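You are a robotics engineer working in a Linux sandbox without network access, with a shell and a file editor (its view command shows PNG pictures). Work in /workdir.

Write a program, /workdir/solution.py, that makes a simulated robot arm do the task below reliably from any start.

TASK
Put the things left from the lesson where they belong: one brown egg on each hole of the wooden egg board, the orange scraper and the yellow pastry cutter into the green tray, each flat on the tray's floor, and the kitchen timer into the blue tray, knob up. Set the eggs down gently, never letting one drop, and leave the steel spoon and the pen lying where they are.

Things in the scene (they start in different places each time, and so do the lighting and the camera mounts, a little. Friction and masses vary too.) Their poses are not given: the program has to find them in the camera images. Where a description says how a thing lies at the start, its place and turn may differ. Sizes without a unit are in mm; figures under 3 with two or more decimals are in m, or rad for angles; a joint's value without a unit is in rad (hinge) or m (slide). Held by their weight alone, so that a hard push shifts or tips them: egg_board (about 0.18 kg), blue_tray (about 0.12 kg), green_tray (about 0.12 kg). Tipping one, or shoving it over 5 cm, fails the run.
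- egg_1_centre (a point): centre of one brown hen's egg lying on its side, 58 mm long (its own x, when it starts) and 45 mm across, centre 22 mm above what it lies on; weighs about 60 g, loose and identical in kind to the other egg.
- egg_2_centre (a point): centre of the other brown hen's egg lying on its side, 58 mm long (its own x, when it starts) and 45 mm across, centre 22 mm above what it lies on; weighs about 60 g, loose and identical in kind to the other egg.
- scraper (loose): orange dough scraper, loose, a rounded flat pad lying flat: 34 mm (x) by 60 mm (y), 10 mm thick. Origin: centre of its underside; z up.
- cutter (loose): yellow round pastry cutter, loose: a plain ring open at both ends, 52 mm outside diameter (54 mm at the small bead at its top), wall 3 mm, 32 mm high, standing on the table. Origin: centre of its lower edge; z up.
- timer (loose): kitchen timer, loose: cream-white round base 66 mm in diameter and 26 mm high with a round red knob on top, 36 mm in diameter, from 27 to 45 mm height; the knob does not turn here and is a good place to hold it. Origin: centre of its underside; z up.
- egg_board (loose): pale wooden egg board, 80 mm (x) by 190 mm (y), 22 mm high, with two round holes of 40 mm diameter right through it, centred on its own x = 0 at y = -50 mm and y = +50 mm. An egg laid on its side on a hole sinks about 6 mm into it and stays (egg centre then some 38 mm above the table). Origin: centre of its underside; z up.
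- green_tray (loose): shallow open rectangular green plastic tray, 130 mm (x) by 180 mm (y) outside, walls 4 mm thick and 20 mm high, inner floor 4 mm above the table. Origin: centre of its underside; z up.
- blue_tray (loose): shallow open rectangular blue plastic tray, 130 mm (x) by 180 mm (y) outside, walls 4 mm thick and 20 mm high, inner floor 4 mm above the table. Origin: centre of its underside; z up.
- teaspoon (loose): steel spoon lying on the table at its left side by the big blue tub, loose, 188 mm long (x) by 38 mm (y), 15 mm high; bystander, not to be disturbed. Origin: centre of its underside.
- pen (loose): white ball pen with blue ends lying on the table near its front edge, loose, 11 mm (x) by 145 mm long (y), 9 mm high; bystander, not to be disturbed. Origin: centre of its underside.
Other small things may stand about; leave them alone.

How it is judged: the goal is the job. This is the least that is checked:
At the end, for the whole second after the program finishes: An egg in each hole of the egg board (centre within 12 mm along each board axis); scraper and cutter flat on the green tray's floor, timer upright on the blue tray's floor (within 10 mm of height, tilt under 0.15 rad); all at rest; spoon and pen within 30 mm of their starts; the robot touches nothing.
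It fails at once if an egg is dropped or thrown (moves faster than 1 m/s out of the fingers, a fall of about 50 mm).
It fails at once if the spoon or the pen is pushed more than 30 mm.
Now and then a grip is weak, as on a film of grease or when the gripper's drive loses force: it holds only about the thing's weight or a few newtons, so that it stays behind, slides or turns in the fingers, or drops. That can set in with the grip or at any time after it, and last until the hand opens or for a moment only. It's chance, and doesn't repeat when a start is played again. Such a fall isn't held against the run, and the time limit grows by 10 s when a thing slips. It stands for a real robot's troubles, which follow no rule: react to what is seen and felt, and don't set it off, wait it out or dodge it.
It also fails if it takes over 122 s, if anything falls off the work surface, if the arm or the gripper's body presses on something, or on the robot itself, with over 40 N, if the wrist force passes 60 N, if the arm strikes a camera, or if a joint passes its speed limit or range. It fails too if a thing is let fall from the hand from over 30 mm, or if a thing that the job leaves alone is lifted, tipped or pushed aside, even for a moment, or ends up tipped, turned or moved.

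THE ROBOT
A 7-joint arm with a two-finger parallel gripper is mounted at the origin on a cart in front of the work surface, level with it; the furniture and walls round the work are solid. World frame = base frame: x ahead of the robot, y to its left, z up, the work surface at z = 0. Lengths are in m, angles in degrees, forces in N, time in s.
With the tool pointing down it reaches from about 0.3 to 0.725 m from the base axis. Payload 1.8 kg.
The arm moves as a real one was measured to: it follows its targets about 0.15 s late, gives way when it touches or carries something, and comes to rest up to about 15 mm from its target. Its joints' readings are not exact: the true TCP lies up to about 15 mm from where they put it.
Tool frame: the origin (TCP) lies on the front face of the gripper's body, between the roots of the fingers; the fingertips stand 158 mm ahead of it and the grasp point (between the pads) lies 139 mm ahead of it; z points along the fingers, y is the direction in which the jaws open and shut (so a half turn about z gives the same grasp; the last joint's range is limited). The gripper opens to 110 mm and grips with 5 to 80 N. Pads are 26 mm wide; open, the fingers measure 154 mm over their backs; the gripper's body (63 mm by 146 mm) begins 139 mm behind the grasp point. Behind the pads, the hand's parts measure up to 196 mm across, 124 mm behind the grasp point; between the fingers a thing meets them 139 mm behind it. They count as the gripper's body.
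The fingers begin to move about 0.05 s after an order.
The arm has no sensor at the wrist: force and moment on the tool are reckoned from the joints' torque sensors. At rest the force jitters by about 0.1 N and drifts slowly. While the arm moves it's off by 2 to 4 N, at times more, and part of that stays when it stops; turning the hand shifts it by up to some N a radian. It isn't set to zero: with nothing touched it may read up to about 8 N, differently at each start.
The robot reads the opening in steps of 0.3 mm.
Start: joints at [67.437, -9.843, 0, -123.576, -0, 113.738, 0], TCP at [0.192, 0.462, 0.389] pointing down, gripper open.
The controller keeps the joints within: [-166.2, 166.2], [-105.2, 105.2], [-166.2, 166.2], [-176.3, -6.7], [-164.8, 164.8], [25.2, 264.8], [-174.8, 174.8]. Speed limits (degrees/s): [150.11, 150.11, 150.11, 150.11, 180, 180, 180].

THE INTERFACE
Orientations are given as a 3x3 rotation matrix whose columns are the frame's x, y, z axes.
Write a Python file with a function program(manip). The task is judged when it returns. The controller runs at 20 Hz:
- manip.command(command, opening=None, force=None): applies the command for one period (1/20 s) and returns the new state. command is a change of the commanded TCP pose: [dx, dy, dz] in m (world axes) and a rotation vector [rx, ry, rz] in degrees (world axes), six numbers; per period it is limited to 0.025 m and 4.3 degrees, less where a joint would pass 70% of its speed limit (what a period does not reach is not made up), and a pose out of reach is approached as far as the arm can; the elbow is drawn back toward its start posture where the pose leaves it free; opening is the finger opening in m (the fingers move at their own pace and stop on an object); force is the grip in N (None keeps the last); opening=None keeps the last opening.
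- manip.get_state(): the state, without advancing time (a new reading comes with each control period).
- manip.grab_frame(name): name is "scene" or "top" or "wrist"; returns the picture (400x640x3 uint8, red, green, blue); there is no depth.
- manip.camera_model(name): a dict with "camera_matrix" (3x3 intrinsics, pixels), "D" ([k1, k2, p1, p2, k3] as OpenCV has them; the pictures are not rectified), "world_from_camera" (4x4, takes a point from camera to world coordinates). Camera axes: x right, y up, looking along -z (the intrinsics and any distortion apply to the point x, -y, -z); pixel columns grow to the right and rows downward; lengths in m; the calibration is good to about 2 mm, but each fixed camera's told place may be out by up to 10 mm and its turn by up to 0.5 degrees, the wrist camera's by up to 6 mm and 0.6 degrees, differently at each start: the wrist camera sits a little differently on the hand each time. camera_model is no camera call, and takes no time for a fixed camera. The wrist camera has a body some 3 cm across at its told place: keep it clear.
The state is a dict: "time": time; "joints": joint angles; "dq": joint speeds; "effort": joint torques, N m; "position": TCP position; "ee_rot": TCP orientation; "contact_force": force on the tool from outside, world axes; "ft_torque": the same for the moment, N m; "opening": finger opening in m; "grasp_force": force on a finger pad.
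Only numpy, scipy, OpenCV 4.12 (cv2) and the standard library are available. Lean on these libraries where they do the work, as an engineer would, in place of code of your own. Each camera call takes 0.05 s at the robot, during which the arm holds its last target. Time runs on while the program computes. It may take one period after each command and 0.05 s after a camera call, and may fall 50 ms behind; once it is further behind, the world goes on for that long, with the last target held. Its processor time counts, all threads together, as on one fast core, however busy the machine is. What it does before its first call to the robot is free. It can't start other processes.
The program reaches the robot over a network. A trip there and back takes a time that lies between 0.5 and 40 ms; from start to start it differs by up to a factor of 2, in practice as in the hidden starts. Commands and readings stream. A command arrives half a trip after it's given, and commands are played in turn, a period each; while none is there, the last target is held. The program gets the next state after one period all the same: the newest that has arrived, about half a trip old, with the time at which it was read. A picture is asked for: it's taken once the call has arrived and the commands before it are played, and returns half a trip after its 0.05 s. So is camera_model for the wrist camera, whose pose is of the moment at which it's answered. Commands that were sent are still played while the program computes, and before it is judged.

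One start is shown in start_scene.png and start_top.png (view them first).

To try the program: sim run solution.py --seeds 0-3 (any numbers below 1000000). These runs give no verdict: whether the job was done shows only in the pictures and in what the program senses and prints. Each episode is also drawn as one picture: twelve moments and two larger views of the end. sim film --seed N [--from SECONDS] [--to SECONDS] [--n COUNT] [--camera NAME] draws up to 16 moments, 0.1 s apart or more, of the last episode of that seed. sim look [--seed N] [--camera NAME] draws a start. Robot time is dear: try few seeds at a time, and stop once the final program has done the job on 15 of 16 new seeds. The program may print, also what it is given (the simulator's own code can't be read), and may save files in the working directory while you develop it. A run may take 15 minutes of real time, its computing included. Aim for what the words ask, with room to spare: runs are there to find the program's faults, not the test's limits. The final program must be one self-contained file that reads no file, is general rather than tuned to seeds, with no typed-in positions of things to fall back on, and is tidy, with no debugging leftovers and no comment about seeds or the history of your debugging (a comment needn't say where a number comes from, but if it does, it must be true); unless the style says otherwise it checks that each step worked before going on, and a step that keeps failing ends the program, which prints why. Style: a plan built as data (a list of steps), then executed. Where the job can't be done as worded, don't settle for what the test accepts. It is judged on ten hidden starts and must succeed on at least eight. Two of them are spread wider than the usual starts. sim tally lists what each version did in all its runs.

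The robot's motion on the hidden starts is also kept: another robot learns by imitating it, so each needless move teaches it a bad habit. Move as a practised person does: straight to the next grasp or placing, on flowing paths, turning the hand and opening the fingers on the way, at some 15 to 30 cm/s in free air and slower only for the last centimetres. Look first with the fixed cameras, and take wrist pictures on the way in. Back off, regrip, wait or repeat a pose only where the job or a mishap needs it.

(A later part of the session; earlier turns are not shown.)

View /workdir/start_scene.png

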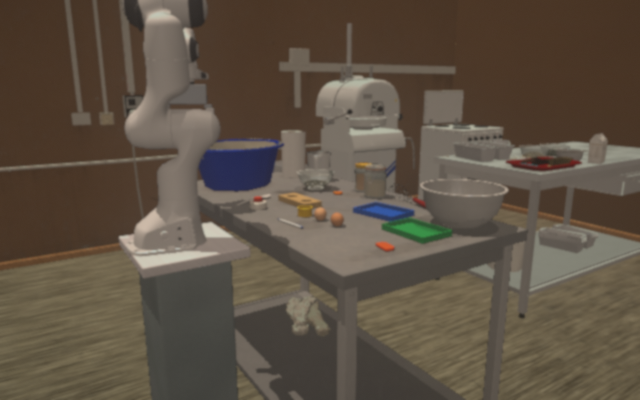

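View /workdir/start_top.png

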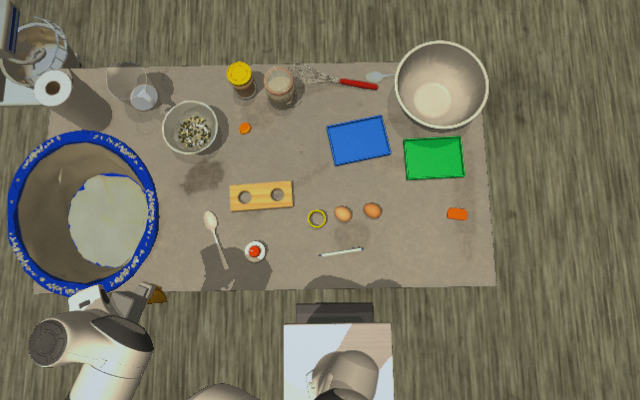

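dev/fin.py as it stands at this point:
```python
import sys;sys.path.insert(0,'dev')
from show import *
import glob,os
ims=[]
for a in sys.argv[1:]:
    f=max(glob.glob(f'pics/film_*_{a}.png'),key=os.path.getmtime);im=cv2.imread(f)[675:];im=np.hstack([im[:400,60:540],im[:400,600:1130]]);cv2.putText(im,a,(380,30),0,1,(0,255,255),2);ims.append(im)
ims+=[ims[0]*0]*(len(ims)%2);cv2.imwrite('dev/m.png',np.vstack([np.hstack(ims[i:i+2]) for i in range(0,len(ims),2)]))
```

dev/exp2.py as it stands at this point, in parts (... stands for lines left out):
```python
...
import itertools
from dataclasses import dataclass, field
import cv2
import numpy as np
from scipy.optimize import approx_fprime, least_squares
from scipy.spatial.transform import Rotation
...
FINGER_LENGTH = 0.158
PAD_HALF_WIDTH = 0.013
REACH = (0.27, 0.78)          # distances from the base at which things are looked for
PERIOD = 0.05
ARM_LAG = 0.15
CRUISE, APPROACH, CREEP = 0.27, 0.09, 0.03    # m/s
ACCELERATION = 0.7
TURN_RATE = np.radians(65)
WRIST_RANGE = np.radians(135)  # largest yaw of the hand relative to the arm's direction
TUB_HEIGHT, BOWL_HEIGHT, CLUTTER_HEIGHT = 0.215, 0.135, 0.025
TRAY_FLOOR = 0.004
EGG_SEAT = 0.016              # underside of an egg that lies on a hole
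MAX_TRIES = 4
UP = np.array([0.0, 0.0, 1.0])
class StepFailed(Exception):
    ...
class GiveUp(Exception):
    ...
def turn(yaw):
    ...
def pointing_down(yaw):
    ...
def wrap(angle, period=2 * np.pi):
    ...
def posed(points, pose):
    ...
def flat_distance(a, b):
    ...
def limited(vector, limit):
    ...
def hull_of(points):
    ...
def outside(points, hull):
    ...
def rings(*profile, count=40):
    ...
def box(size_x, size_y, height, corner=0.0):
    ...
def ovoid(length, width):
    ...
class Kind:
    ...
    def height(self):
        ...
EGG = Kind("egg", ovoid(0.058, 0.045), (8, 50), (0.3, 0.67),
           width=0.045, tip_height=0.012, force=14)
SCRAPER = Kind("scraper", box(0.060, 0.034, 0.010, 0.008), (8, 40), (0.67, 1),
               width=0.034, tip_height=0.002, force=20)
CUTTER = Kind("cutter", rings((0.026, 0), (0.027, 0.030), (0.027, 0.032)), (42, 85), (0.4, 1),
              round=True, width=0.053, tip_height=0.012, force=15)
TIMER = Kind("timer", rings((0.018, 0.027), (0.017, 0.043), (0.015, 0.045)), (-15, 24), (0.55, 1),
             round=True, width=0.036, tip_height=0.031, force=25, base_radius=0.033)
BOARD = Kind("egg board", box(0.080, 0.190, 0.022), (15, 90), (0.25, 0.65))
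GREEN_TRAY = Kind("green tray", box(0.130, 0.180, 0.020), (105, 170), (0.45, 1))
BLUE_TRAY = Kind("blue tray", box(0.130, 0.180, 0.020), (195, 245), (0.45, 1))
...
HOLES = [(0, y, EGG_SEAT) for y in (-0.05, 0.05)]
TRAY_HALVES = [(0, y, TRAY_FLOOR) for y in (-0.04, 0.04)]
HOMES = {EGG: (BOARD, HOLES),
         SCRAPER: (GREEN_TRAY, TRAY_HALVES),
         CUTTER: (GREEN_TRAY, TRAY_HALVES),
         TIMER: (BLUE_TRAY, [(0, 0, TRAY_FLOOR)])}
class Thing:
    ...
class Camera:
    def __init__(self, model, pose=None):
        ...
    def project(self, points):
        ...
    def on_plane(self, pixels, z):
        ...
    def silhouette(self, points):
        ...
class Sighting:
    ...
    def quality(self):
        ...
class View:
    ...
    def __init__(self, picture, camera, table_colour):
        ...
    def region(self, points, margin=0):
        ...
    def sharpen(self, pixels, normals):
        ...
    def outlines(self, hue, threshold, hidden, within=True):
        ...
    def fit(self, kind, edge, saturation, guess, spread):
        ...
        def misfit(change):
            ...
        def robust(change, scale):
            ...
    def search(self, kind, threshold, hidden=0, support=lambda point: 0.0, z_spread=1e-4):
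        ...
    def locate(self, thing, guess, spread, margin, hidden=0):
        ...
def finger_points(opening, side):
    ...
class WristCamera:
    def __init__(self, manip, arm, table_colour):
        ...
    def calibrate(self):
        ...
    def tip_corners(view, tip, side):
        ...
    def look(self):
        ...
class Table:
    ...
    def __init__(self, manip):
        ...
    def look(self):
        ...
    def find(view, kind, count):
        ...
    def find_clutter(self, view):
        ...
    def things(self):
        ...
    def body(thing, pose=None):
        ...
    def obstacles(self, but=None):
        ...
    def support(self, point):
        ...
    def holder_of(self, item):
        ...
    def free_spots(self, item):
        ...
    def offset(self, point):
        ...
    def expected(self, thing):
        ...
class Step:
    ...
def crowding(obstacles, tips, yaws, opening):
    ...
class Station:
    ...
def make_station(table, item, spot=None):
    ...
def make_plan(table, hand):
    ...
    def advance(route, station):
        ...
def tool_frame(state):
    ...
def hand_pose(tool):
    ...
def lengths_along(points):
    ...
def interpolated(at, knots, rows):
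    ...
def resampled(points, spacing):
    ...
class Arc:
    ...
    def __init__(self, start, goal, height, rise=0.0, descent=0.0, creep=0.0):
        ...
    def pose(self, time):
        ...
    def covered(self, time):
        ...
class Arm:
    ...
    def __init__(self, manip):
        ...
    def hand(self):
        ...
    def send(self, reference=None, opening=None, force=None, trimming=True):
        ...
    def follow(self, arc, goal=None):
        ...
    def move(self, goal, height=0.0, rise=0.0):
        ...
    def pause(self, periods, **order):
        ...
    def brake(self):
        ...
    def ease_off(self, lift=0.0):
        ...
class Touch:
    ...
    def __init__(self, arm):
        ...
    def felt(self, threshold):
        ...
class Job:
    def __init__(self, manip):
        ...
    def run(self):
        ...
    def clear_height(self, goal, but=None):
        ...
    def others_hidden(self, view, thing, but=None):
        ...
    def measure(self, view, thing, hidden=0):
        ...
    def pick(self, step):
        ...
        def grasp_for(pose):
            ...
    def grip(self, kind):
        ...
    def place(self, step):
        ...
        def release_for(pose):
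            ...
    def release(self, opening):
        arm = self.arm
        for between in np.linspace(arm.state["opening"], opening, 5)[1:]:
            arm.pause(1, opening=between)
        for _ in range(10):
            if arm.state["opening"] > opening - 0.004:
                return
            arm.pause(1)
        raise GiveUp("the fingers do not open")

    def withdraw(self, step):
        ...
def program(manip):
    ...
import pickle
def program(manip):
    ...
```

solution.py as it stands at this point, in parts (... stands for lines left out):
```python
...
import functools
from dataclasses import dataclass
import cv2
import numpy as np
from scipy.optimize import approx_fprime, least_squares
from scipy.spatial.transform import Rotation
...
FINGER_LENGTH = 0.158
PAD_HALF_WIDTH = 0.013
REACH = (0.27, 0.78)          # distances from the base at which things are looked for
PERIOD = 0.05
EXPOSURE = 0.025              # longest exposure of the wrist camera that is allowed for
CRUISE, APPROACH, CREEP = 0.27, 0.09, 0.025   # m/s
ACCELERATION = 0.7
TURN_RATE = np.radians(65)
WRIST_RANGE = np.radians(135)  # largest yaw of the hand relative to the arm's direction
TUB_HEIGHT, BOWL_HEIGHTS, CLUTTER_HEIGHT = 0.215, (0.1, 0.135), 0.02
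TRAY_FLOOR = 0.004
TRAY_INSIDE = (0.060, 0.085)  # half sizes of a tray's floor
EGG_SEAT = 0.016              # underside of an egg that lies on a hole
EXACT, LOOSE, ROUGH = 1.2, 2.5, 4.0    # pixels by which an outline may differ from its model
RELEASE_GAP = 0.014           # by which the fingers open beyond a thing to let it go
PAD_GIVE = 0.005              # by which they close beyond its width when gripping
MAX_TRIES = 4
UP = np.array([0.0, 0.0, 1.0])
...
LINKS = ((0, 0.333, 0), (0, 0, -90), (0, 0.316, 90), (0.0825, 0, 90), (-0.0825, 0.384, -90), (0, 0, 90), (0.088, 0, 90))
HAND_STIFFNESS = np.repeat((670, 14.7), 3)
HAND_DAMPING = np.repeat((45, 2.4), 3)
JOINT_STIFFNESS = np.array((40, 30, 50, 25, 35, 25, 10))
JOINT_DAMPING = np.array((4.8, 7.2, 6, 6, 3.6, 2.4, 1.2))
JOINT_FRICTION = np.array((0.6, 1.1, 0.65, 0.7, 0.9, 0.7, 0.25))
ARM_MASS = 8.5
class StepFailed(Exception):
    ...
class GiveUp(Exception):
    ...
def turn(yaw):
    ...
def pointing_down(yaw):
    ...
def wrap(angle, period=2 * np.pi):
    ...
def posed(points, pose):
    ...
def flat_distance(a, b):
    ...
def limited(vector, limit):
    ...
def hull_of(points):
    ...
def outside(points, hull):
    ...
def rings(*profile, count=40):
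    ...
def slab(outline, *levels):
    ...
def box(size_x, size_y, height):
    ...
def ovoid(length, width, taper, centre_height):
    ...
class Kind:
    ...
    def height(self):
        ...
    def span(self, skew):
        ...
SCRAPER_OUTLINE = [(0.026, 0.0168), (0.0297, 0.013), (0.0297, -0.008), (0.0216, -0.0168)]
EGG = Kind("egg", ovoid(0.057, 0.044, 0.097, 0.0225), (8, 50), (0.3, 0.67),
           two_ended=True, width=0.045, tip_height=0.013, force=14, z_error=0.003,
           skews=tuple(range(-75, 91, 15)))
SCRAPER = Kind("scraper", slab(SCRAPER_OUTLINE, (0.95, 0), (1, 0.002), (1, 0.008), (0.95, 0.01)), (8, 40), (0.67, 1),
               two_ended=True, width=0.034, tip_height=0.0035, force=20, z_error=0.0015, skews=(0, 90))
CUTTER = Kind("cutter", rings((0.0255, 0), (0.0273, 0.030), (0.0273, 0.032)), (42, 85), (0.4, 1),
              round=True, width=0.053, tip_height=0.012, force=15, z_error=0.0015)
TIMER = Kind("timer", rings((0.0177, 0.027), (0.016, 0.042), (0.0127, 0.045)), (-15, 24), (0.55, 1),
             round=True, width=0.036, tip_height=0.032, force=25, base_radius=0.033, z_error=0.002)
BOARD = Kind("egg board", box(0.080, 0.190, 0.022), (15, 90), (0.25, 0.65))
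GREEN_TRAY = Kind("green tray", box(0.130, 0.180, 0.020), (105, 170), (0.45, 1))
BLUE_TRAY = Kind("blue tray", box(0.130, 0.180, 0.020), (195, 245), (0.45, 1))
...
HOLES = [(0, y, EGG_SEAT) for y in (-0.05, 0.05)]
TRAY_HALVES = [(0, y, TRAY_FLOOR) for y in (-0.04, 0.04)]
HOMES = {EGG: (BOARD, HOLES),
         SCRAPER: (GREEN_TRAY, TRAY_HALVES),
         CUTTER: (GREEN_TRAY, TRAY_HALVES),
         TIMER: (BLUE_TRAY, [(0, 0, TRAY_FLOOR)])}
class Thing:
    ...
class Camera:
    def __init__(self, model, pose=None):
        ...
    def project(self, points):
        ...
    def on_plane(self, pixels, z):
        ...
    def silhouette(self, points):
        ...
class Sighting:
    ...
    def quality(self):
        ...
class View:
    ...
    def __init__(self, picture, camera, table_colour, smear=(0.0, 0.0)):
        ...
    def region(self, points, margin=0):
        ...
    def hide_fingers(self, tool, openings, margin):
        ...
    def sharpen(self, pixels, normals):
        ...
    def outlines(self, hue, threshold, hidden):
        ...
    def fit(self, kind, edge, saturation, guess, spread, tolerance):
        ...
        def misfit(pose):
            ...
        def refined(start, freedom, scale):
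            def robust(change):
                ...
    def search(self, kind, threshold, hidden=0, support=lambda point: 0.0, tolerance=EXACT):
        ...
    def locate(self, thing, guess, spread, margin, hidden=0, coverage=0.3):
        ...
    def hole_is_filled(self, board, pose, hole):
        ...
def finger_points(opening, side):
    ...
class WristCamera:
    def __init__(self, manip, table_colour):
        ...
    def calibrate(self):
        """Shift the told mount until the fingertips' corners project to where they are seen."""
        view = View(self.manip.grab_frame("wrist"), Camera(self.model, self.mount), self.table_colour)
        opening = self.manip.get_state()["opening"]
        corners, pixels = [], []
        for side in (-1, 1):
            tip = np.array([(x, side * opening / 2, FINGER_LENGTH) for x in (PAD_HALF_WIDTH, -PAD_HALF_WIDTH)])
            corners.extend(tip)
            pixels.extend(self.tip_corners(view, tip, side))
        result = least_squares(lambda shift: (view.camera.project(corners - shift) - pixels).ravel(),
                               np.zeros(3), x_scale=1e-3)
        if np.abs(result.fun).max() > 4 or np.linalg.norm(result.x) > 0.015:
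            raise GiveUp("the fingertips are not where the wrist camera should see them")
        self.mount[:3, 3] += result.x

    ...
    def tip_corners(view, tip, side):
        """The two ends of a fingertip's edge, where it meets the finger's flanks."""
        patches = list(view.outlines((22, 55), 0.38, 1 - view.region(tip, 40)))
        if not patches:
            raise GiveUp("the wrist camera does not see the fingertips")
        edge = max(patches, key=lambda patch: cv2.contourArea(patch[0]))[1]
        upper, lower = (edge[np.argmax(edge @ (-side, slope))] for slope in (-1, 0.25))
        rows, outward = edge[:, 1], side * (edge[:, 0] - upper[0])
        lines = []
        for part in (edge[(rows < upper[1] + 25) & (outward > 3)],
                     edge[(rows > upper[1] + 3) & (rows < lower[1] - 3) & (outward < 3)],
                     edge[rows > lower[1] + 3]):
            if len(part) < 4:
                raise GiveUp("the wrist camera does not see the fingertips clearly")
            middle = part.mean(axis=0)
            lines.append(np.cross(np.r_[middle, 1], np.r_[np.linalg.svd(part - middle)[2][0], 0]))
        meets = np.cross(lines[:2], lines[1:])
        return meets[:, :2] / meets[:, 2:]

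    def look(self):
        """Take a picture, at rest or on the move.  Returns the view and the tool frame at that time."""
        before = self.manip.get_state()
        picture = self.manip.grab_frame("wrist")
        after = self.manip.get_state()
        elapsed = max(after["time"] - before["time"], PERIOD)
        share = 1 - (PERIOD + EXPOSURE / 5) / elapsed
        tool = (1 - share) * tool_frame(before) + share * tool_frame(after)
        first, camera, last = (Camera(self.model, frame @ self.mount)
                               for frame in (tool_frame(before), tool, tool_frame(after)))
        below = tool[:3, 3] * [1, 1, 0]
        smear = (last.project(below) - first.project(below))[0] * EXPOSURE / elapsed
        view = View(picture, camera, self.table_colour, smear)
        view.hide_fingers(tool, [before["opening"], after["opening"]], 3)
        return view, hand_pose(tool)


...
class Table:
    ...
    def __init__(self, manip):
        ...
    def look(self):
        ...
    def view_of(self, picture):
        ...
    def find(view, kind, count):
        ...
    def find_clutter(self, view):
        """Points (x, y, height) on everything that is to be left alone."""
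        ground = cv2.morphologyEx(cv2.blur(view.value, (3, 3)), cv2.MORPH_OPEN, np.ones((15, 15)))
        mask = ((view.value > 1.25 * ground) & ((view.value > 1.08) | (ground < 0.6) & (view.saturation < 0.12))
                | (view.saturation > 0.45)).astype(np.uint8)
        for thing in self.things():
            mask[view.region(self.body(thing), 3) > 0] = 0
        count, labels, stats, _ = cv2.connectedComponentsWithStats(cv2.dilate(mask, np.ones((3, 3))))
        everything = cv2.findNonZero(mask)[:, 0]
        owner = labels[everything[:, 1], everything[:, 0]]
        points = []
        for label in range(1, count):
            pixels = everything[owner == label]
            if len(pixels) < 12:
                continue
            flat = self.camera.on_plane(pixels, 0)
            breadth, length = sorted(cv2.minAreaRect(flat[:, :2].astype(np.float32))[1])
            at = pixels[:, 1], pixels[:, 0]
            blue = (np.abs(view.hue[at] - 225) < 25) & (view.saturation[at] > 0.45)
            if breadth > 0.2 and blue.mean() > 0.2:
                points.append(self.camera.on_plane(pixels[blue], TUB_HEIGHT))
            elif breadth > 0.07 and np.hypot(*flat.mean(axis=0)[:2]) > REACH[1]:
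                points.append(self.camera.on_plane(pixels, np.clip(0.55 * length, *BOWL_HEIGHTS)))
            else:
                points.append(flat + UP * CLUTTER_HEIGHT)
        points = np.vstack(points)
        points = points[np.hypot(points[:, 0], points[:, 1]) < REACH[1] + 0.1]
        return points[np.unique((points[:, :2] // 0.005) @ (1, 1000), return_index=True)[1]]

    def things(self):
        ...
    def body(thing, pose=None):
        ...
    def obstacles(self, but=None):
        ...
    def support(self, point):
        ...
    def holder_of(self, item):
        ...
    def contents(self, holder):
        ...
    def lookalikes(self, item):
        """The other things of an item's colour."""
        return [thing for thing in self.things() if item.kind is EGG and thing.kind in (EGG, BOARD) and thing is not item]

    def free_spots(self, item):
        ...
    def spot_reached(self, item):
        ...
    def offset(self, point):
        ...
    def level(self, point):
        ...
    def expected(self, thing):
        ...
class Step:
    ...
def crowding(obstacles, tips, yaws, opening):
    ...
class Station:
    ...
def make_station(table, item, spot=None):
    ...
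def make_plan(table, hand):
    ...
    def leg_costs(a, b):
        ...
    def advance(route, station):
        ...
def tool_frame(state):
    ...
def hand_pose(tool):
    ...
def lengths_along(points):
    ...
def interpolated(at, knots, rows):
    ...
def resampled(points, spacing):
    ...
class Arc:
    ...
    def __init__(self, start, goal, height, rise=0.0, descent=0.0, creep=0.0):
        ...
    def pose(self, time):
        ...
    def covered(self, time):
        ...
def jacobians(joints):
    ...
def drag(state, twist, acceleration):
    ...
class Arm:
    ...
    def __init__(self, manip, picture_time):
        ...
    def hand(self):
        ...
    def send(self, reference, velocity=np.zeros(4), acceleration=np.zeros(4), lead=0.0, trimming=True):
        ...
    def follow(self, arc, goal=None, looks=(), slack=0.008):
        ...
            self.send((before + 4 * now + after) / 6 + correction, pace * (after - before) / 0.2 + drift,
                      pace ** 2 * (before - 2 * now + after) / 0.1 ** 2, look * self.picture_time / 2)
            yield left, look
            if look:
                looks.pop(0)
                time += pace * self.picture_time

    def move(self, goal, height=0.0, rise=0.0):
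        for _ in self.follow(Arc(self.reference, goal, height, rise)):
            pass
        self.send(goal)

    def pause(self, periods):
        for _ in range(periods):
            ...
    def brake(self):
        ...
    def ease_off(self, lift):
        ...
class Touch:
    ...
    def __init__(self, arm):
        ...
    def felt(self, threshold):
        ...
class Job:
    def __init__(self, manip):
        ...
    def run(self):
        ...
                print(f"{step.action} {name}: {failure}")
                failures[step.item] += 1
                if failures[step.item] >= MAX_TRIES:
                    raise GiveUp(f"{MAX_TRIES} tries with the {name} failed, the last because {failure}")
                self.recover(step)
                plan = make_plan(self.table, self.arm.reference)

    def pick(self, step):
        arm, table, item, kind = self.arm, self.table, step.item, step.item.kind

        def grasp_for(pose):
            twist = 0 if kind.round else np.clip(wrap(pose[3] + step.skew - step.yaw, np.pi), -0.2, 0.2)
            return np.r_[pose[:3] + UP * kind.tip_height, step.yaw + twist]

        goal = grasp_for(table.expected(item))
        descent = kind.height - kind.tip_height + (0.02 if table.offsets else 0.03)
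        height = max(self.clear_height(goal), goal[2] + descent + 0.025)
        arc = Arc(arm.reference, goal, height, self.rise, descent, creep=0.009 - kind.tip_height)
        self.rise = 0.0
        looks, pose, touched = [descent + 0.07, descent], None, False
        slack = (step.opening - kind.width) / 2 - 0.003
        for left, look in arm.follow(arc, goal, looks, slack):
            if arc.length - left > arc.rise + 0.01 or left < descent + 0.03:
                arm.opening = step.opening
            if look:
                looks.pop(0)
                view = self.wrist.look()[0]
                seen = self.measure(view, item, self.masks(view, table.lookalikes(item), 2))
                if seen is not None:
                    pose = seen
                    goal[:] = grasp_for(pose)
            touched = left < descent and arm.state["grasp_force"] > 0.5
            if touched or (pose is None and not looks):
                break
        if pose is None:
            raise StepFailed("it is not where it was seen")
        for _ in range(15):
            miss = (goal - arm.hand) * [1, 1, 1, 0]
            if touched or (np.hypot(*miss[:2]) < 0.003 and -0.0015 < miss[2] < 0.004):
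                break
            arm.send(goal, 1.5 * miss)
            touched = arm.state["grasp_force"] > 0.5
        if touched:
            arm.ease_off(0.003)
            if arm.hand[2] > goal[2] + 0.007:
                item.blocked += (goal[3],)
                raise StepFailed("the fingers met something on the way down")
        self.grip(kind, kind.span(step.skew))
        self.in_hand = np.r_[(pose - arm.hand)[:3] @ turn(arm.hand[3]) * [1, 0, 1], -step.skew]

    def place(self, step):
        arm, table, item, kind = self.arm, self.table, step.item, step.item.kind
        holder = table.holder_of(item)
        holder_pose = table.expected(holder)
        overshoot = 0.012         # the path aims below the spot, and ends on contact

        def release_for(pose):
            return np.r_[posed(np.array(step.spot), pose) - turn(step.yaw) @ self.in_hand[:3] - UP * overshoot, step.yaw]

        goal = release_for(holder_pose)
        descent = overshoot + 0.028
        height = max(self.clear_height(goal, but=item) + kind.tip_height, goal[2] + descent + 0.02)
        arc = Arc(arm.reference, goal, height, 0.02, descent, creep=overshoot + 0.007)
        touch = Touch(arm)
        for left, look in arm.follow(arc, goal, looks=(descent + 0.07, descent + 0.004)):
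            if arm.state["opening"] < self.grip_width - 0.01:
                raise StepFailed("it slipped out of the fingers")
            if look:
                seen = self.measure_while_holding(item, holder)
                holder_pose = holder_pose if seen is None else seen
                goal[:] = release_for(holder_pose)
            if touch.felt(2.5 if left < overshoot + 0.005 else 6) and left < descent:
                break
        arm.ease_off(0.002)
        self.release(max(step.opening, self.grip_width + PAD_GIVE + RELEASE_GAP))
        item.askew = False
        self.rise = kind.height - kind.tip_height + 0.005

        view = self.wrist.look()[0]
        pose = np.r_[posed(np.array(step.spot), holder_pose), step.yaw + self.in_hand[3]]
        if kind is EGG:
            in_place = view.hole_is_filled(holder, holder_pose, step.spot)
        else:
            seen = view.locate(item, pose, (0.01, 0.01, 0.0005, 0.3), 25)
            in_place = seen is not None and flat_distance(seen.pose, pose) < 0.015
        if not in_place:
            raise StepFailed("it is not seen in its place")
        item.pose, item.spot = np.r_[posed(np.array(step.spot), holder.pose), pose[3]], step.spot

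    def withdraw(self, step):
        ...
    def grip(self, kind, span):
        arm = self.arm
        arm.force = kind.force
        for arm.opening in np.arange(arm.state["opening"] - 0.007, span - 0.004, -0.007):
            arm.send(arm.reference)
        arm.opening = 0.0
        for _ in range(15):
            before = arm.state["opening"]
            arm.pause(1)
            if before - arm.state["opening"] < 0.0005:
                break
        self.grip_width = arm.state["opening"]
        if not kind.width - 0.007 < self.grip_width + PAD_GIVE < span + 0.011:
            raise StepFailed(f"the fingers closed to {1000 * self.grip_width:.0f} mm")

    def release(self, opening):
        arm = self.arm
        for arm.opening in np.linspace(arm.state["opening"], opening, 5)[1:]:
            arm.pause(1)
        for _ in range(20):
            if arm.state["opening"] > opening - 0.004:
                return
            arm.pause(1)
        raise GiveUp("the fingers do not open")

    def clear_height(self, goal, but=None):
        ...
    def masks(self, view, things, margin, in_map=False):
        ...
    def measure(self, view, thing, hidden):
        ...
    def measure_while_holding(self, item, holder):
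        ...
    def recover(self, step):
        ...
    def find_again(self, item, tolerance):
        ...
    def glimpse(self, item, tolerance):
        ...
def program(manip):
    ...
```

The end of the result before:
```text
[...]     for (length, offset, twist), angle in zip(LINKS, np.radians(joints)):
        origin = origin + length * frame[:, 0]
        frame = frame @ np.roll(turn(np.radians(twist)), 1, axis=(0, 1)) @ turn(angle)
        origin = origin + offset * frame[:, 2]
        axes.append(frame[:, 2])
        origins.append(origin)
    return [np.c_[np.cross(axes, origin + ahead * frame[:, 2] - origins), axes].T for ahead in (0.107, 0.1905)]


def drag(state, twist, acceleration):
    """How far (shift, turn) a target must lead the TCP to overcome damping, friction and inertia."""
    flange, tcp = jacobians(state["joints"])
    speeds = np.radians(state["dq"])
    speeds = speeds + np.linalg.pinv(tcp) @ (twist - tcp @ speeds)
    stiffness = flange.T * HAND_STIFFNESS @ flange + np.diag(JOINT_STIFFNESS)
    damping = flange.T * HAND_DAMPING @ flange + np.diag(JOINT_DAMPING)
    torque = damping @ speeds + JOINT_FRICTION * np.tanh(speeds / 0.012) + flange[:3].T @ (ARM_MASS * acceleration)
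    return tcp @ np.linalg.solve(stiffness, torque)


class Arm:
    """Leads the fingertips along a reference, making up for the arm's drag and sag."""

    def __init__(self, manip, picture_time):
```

```bash
cd /workdir; python3 - <<'E'
exec(open('/workdir/dev/ed.py').read())
rep("(step.opening - kind.width) / 2","(step.opening - kind.span(step.skew)) / 2")
rep("count, labels, stats, _ = cv2.connectedComponentsWithStats(","count, labels = cv2.connectedComponents(")
rep("        return [thing for thing in self.things() if item.kind is EGG and thing.kind in (EGG, BOARD) and thing is not item]","        alike = (EGG, BOARD) if item.kind is EGG else ()\n        return [thing for thing in self.things() if thing.kind in alike and thing is not item]")
rep("            return np.r_[posed(np.array(step.spot), pose) - turn(step.yaw) @ self.in_hand[:3] - UP * overshoot, step.yaw]","            tips = posed(np.array(step.spot), pose) - turn(step.yaw) @ self.in_hand[:3]\n            return np.r_[tips - UP * overshoot, step.yaw]")
rep("""    def move(self, goal, height=0.0, rise=0.0):
        for _ in self.follow(Arc(self.reference, goal, height, rise)):""","""    def move(self, goal):
        \"\"\"Go straight to a goal.\"\"\"
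        for _ in self.follow(Arc(self.reference, goal, height=0.0)):""")
rep("Returns the view and the tool frame at that time.","Returns the view and the hand's pose at that time.")
rep('''on everything that is to be left alone."""''','''on everything that is to be left alone.

        These are the other bright or coloured patches.  Their height is judged by their look: a wide
        blue rim is the tub, other wide things beyond reach are bowls, and the rest lies low.
        """''')
between("        corners, pixels = [], []","        edge = max(patches",'''        tips = {side: np.array([(x, side * opening / 2, FINGER_LENGTH) for x in (PAD_HALF_WIDTH, -PAD_HALF_WIDTH)])
                for side in (-1, 1)}
        corners = np.vstack(list(tips.values()))
        for threshold in (0.38, 0.5, 0.3):
            pixels = [pixel for side, tip in tips.items() for pixel in self.tip_corners(view, tip, side, threshold)]
            if len(pixels) < len(corners):
                continue
            result = least_squares(lambda shift: (view.camera.project(corners - shift) - pixels).ravel(),
                                   np.zeros(3), x_scale=1e-3)
            if np.abs(result.fun).max() < 4 and np.linalg.norm(result.x) < 0.015:
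                self.mount[:3, 3] += result.x
                return
        print("the fingertips are not seen clearly: using the wrist camera's told mount")

    @staticmethod
    def tip_corners(view, tip, side, threshold):
        """The two ends of a fingertip's edge, where it meets the finger's flanks; none if not seen."""
        patches = list(view.outlines((22, 55), threshold, 1 - view.region(tip, 40)))
        if not patches:
            return []
''')
rep('raise GiveUp("the wrist camera does not see the fingertips clearly")',"return []")
rep("""        for arm.opening in np.arange(arm.state["opening"] - 0.007, span - 0.004, -0.007):
""","""        for between in np.arange(arm.state["opening"] - 0.007, span - 0.004, -0.007):
            arm.opening = between
""")
rep("""        for arm.opening in np.linspace(arm.state["opening"], opening, 5)[1:]:
""","""        for between in np.linspace(arm.state["opening"], opening, 5)[1:]:
            arm.opening = between
""")
rep("    def pick(self, step):\n",'    def pick(self, step):\n        """Fly to the item, measuring it on the way in, and grip it."""\n')
rep("    def place(self, step):\n",'    def place(self, step):\n        """Carry the item to its spot, lower it until it touches, let go and check that it is there."""\n')
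save()
E
export OPENBLAS_NUM_THREADS=1; python3 dev/off.py | grep -E "the|^\["; md5sum solution.py; sim run solution.py --seeds 1000-1007; python3 dev/fin.py $(seq 1000 1007)
```

View /workdir/dev/m.png

```text
[0.7 1.1 1.3] [2.6 2.6 2.5]
4cbd82ef6725b39d3b9f4182ebb0685a  solution.py
seed 1000: ran (28.63 s, 0.36 s of it while the program computed)
  peaks (forces smoothed over 0.04 s; joint_speed as a share of its limit): {'wrist_N': 8.33, 'joint_speed': 0.44}
  printed:
    done: everything is in its place
seed 1001: ran (31.18 s, 0.29 s of it while the program computed)
  peaks (forces smoothed over 0.04 s; joint_speed as a share of its limit): {'wrist_N': 9.21, 'joint_speed': 0.43}
  printed:
    done: everything is in its place
seed 1002: ran (31.75 s, 0.41 s of it while the program computed)
  peaks (forces smoothed over 0.04 s; joint_speed as a share of its limit): {'wrist_N': 6.73, 'joint_speed': 0.42}
  printed:
    done: everything is in its place
seed 1003: ran (29.05 s, 0.38 s of it while the program computed)
  peaks (forces smoothed over 0.04 s; joint_speed as a share of its limit): {'wrist_N': 8.14, 'joint_speed': 0.53}
  printed:
    done: everything is in its place
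seed 1004: ran (35.58 s, 0.46 s of it while the program computed)
  peaks (forces smoothed over 0.04 s; joint_speed as a share of its limit): {'wrist_N': 7.69, 'joint_speed': 0.48}
  printed:
    place egg: it slipped out of the fingers
    place egg: it slipped out of the fingers
    done: everything is in its place
seed 1005: ran (29.17 s, 0.33 s of it while the program computed)
  peaks (forces smoothed over 0.04 s; joint_speed as a share of its limit): {'wrist_N': 7.28, 'joint_speed': 0.47}
  printed:
    done: everything is in its place
seed 1006: ran (29.62 s, 0.34 s of it while the program computed)
  peaks (forces smoothed over 0.04 s; joint_speed as a share of its limit): {'wrist_N': 8.07, 'joint_speed': 0.44}
  printed:
    done: everything is in its place
seed 1007: ran (30.43 s, 0.3 s of it while the program computed)
  peaks (forces smoothed over 0.04 s; joint_speed as a share of its limit): {'wrist_N': 9.53, 'joint_speed': 0.39}
  printed:
    done: everything is in its place
seed 1000 drawn, picture: /workdir/pics/film_61_1000.png
seed 1001 drawn, picture: /workdir/pics/film_61_1001.png
seed 1002 drawn, picture: /workdir/pics/film_61_1002.png
seed 1003 drawn, picture: /workdir/pics/film_61_1003.png
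seed 1004 drawn, picture: /workdir/pics/film_61_1004.png
seed 1005 drawn, picture: /workdir/pics/film_61_1005.png
seed 1006 drawn, picture: /workdir/pics/film_61_1006.png
seed 1007 drawn, picture: /workdir/pics/film_61_1007.png
8 run
```

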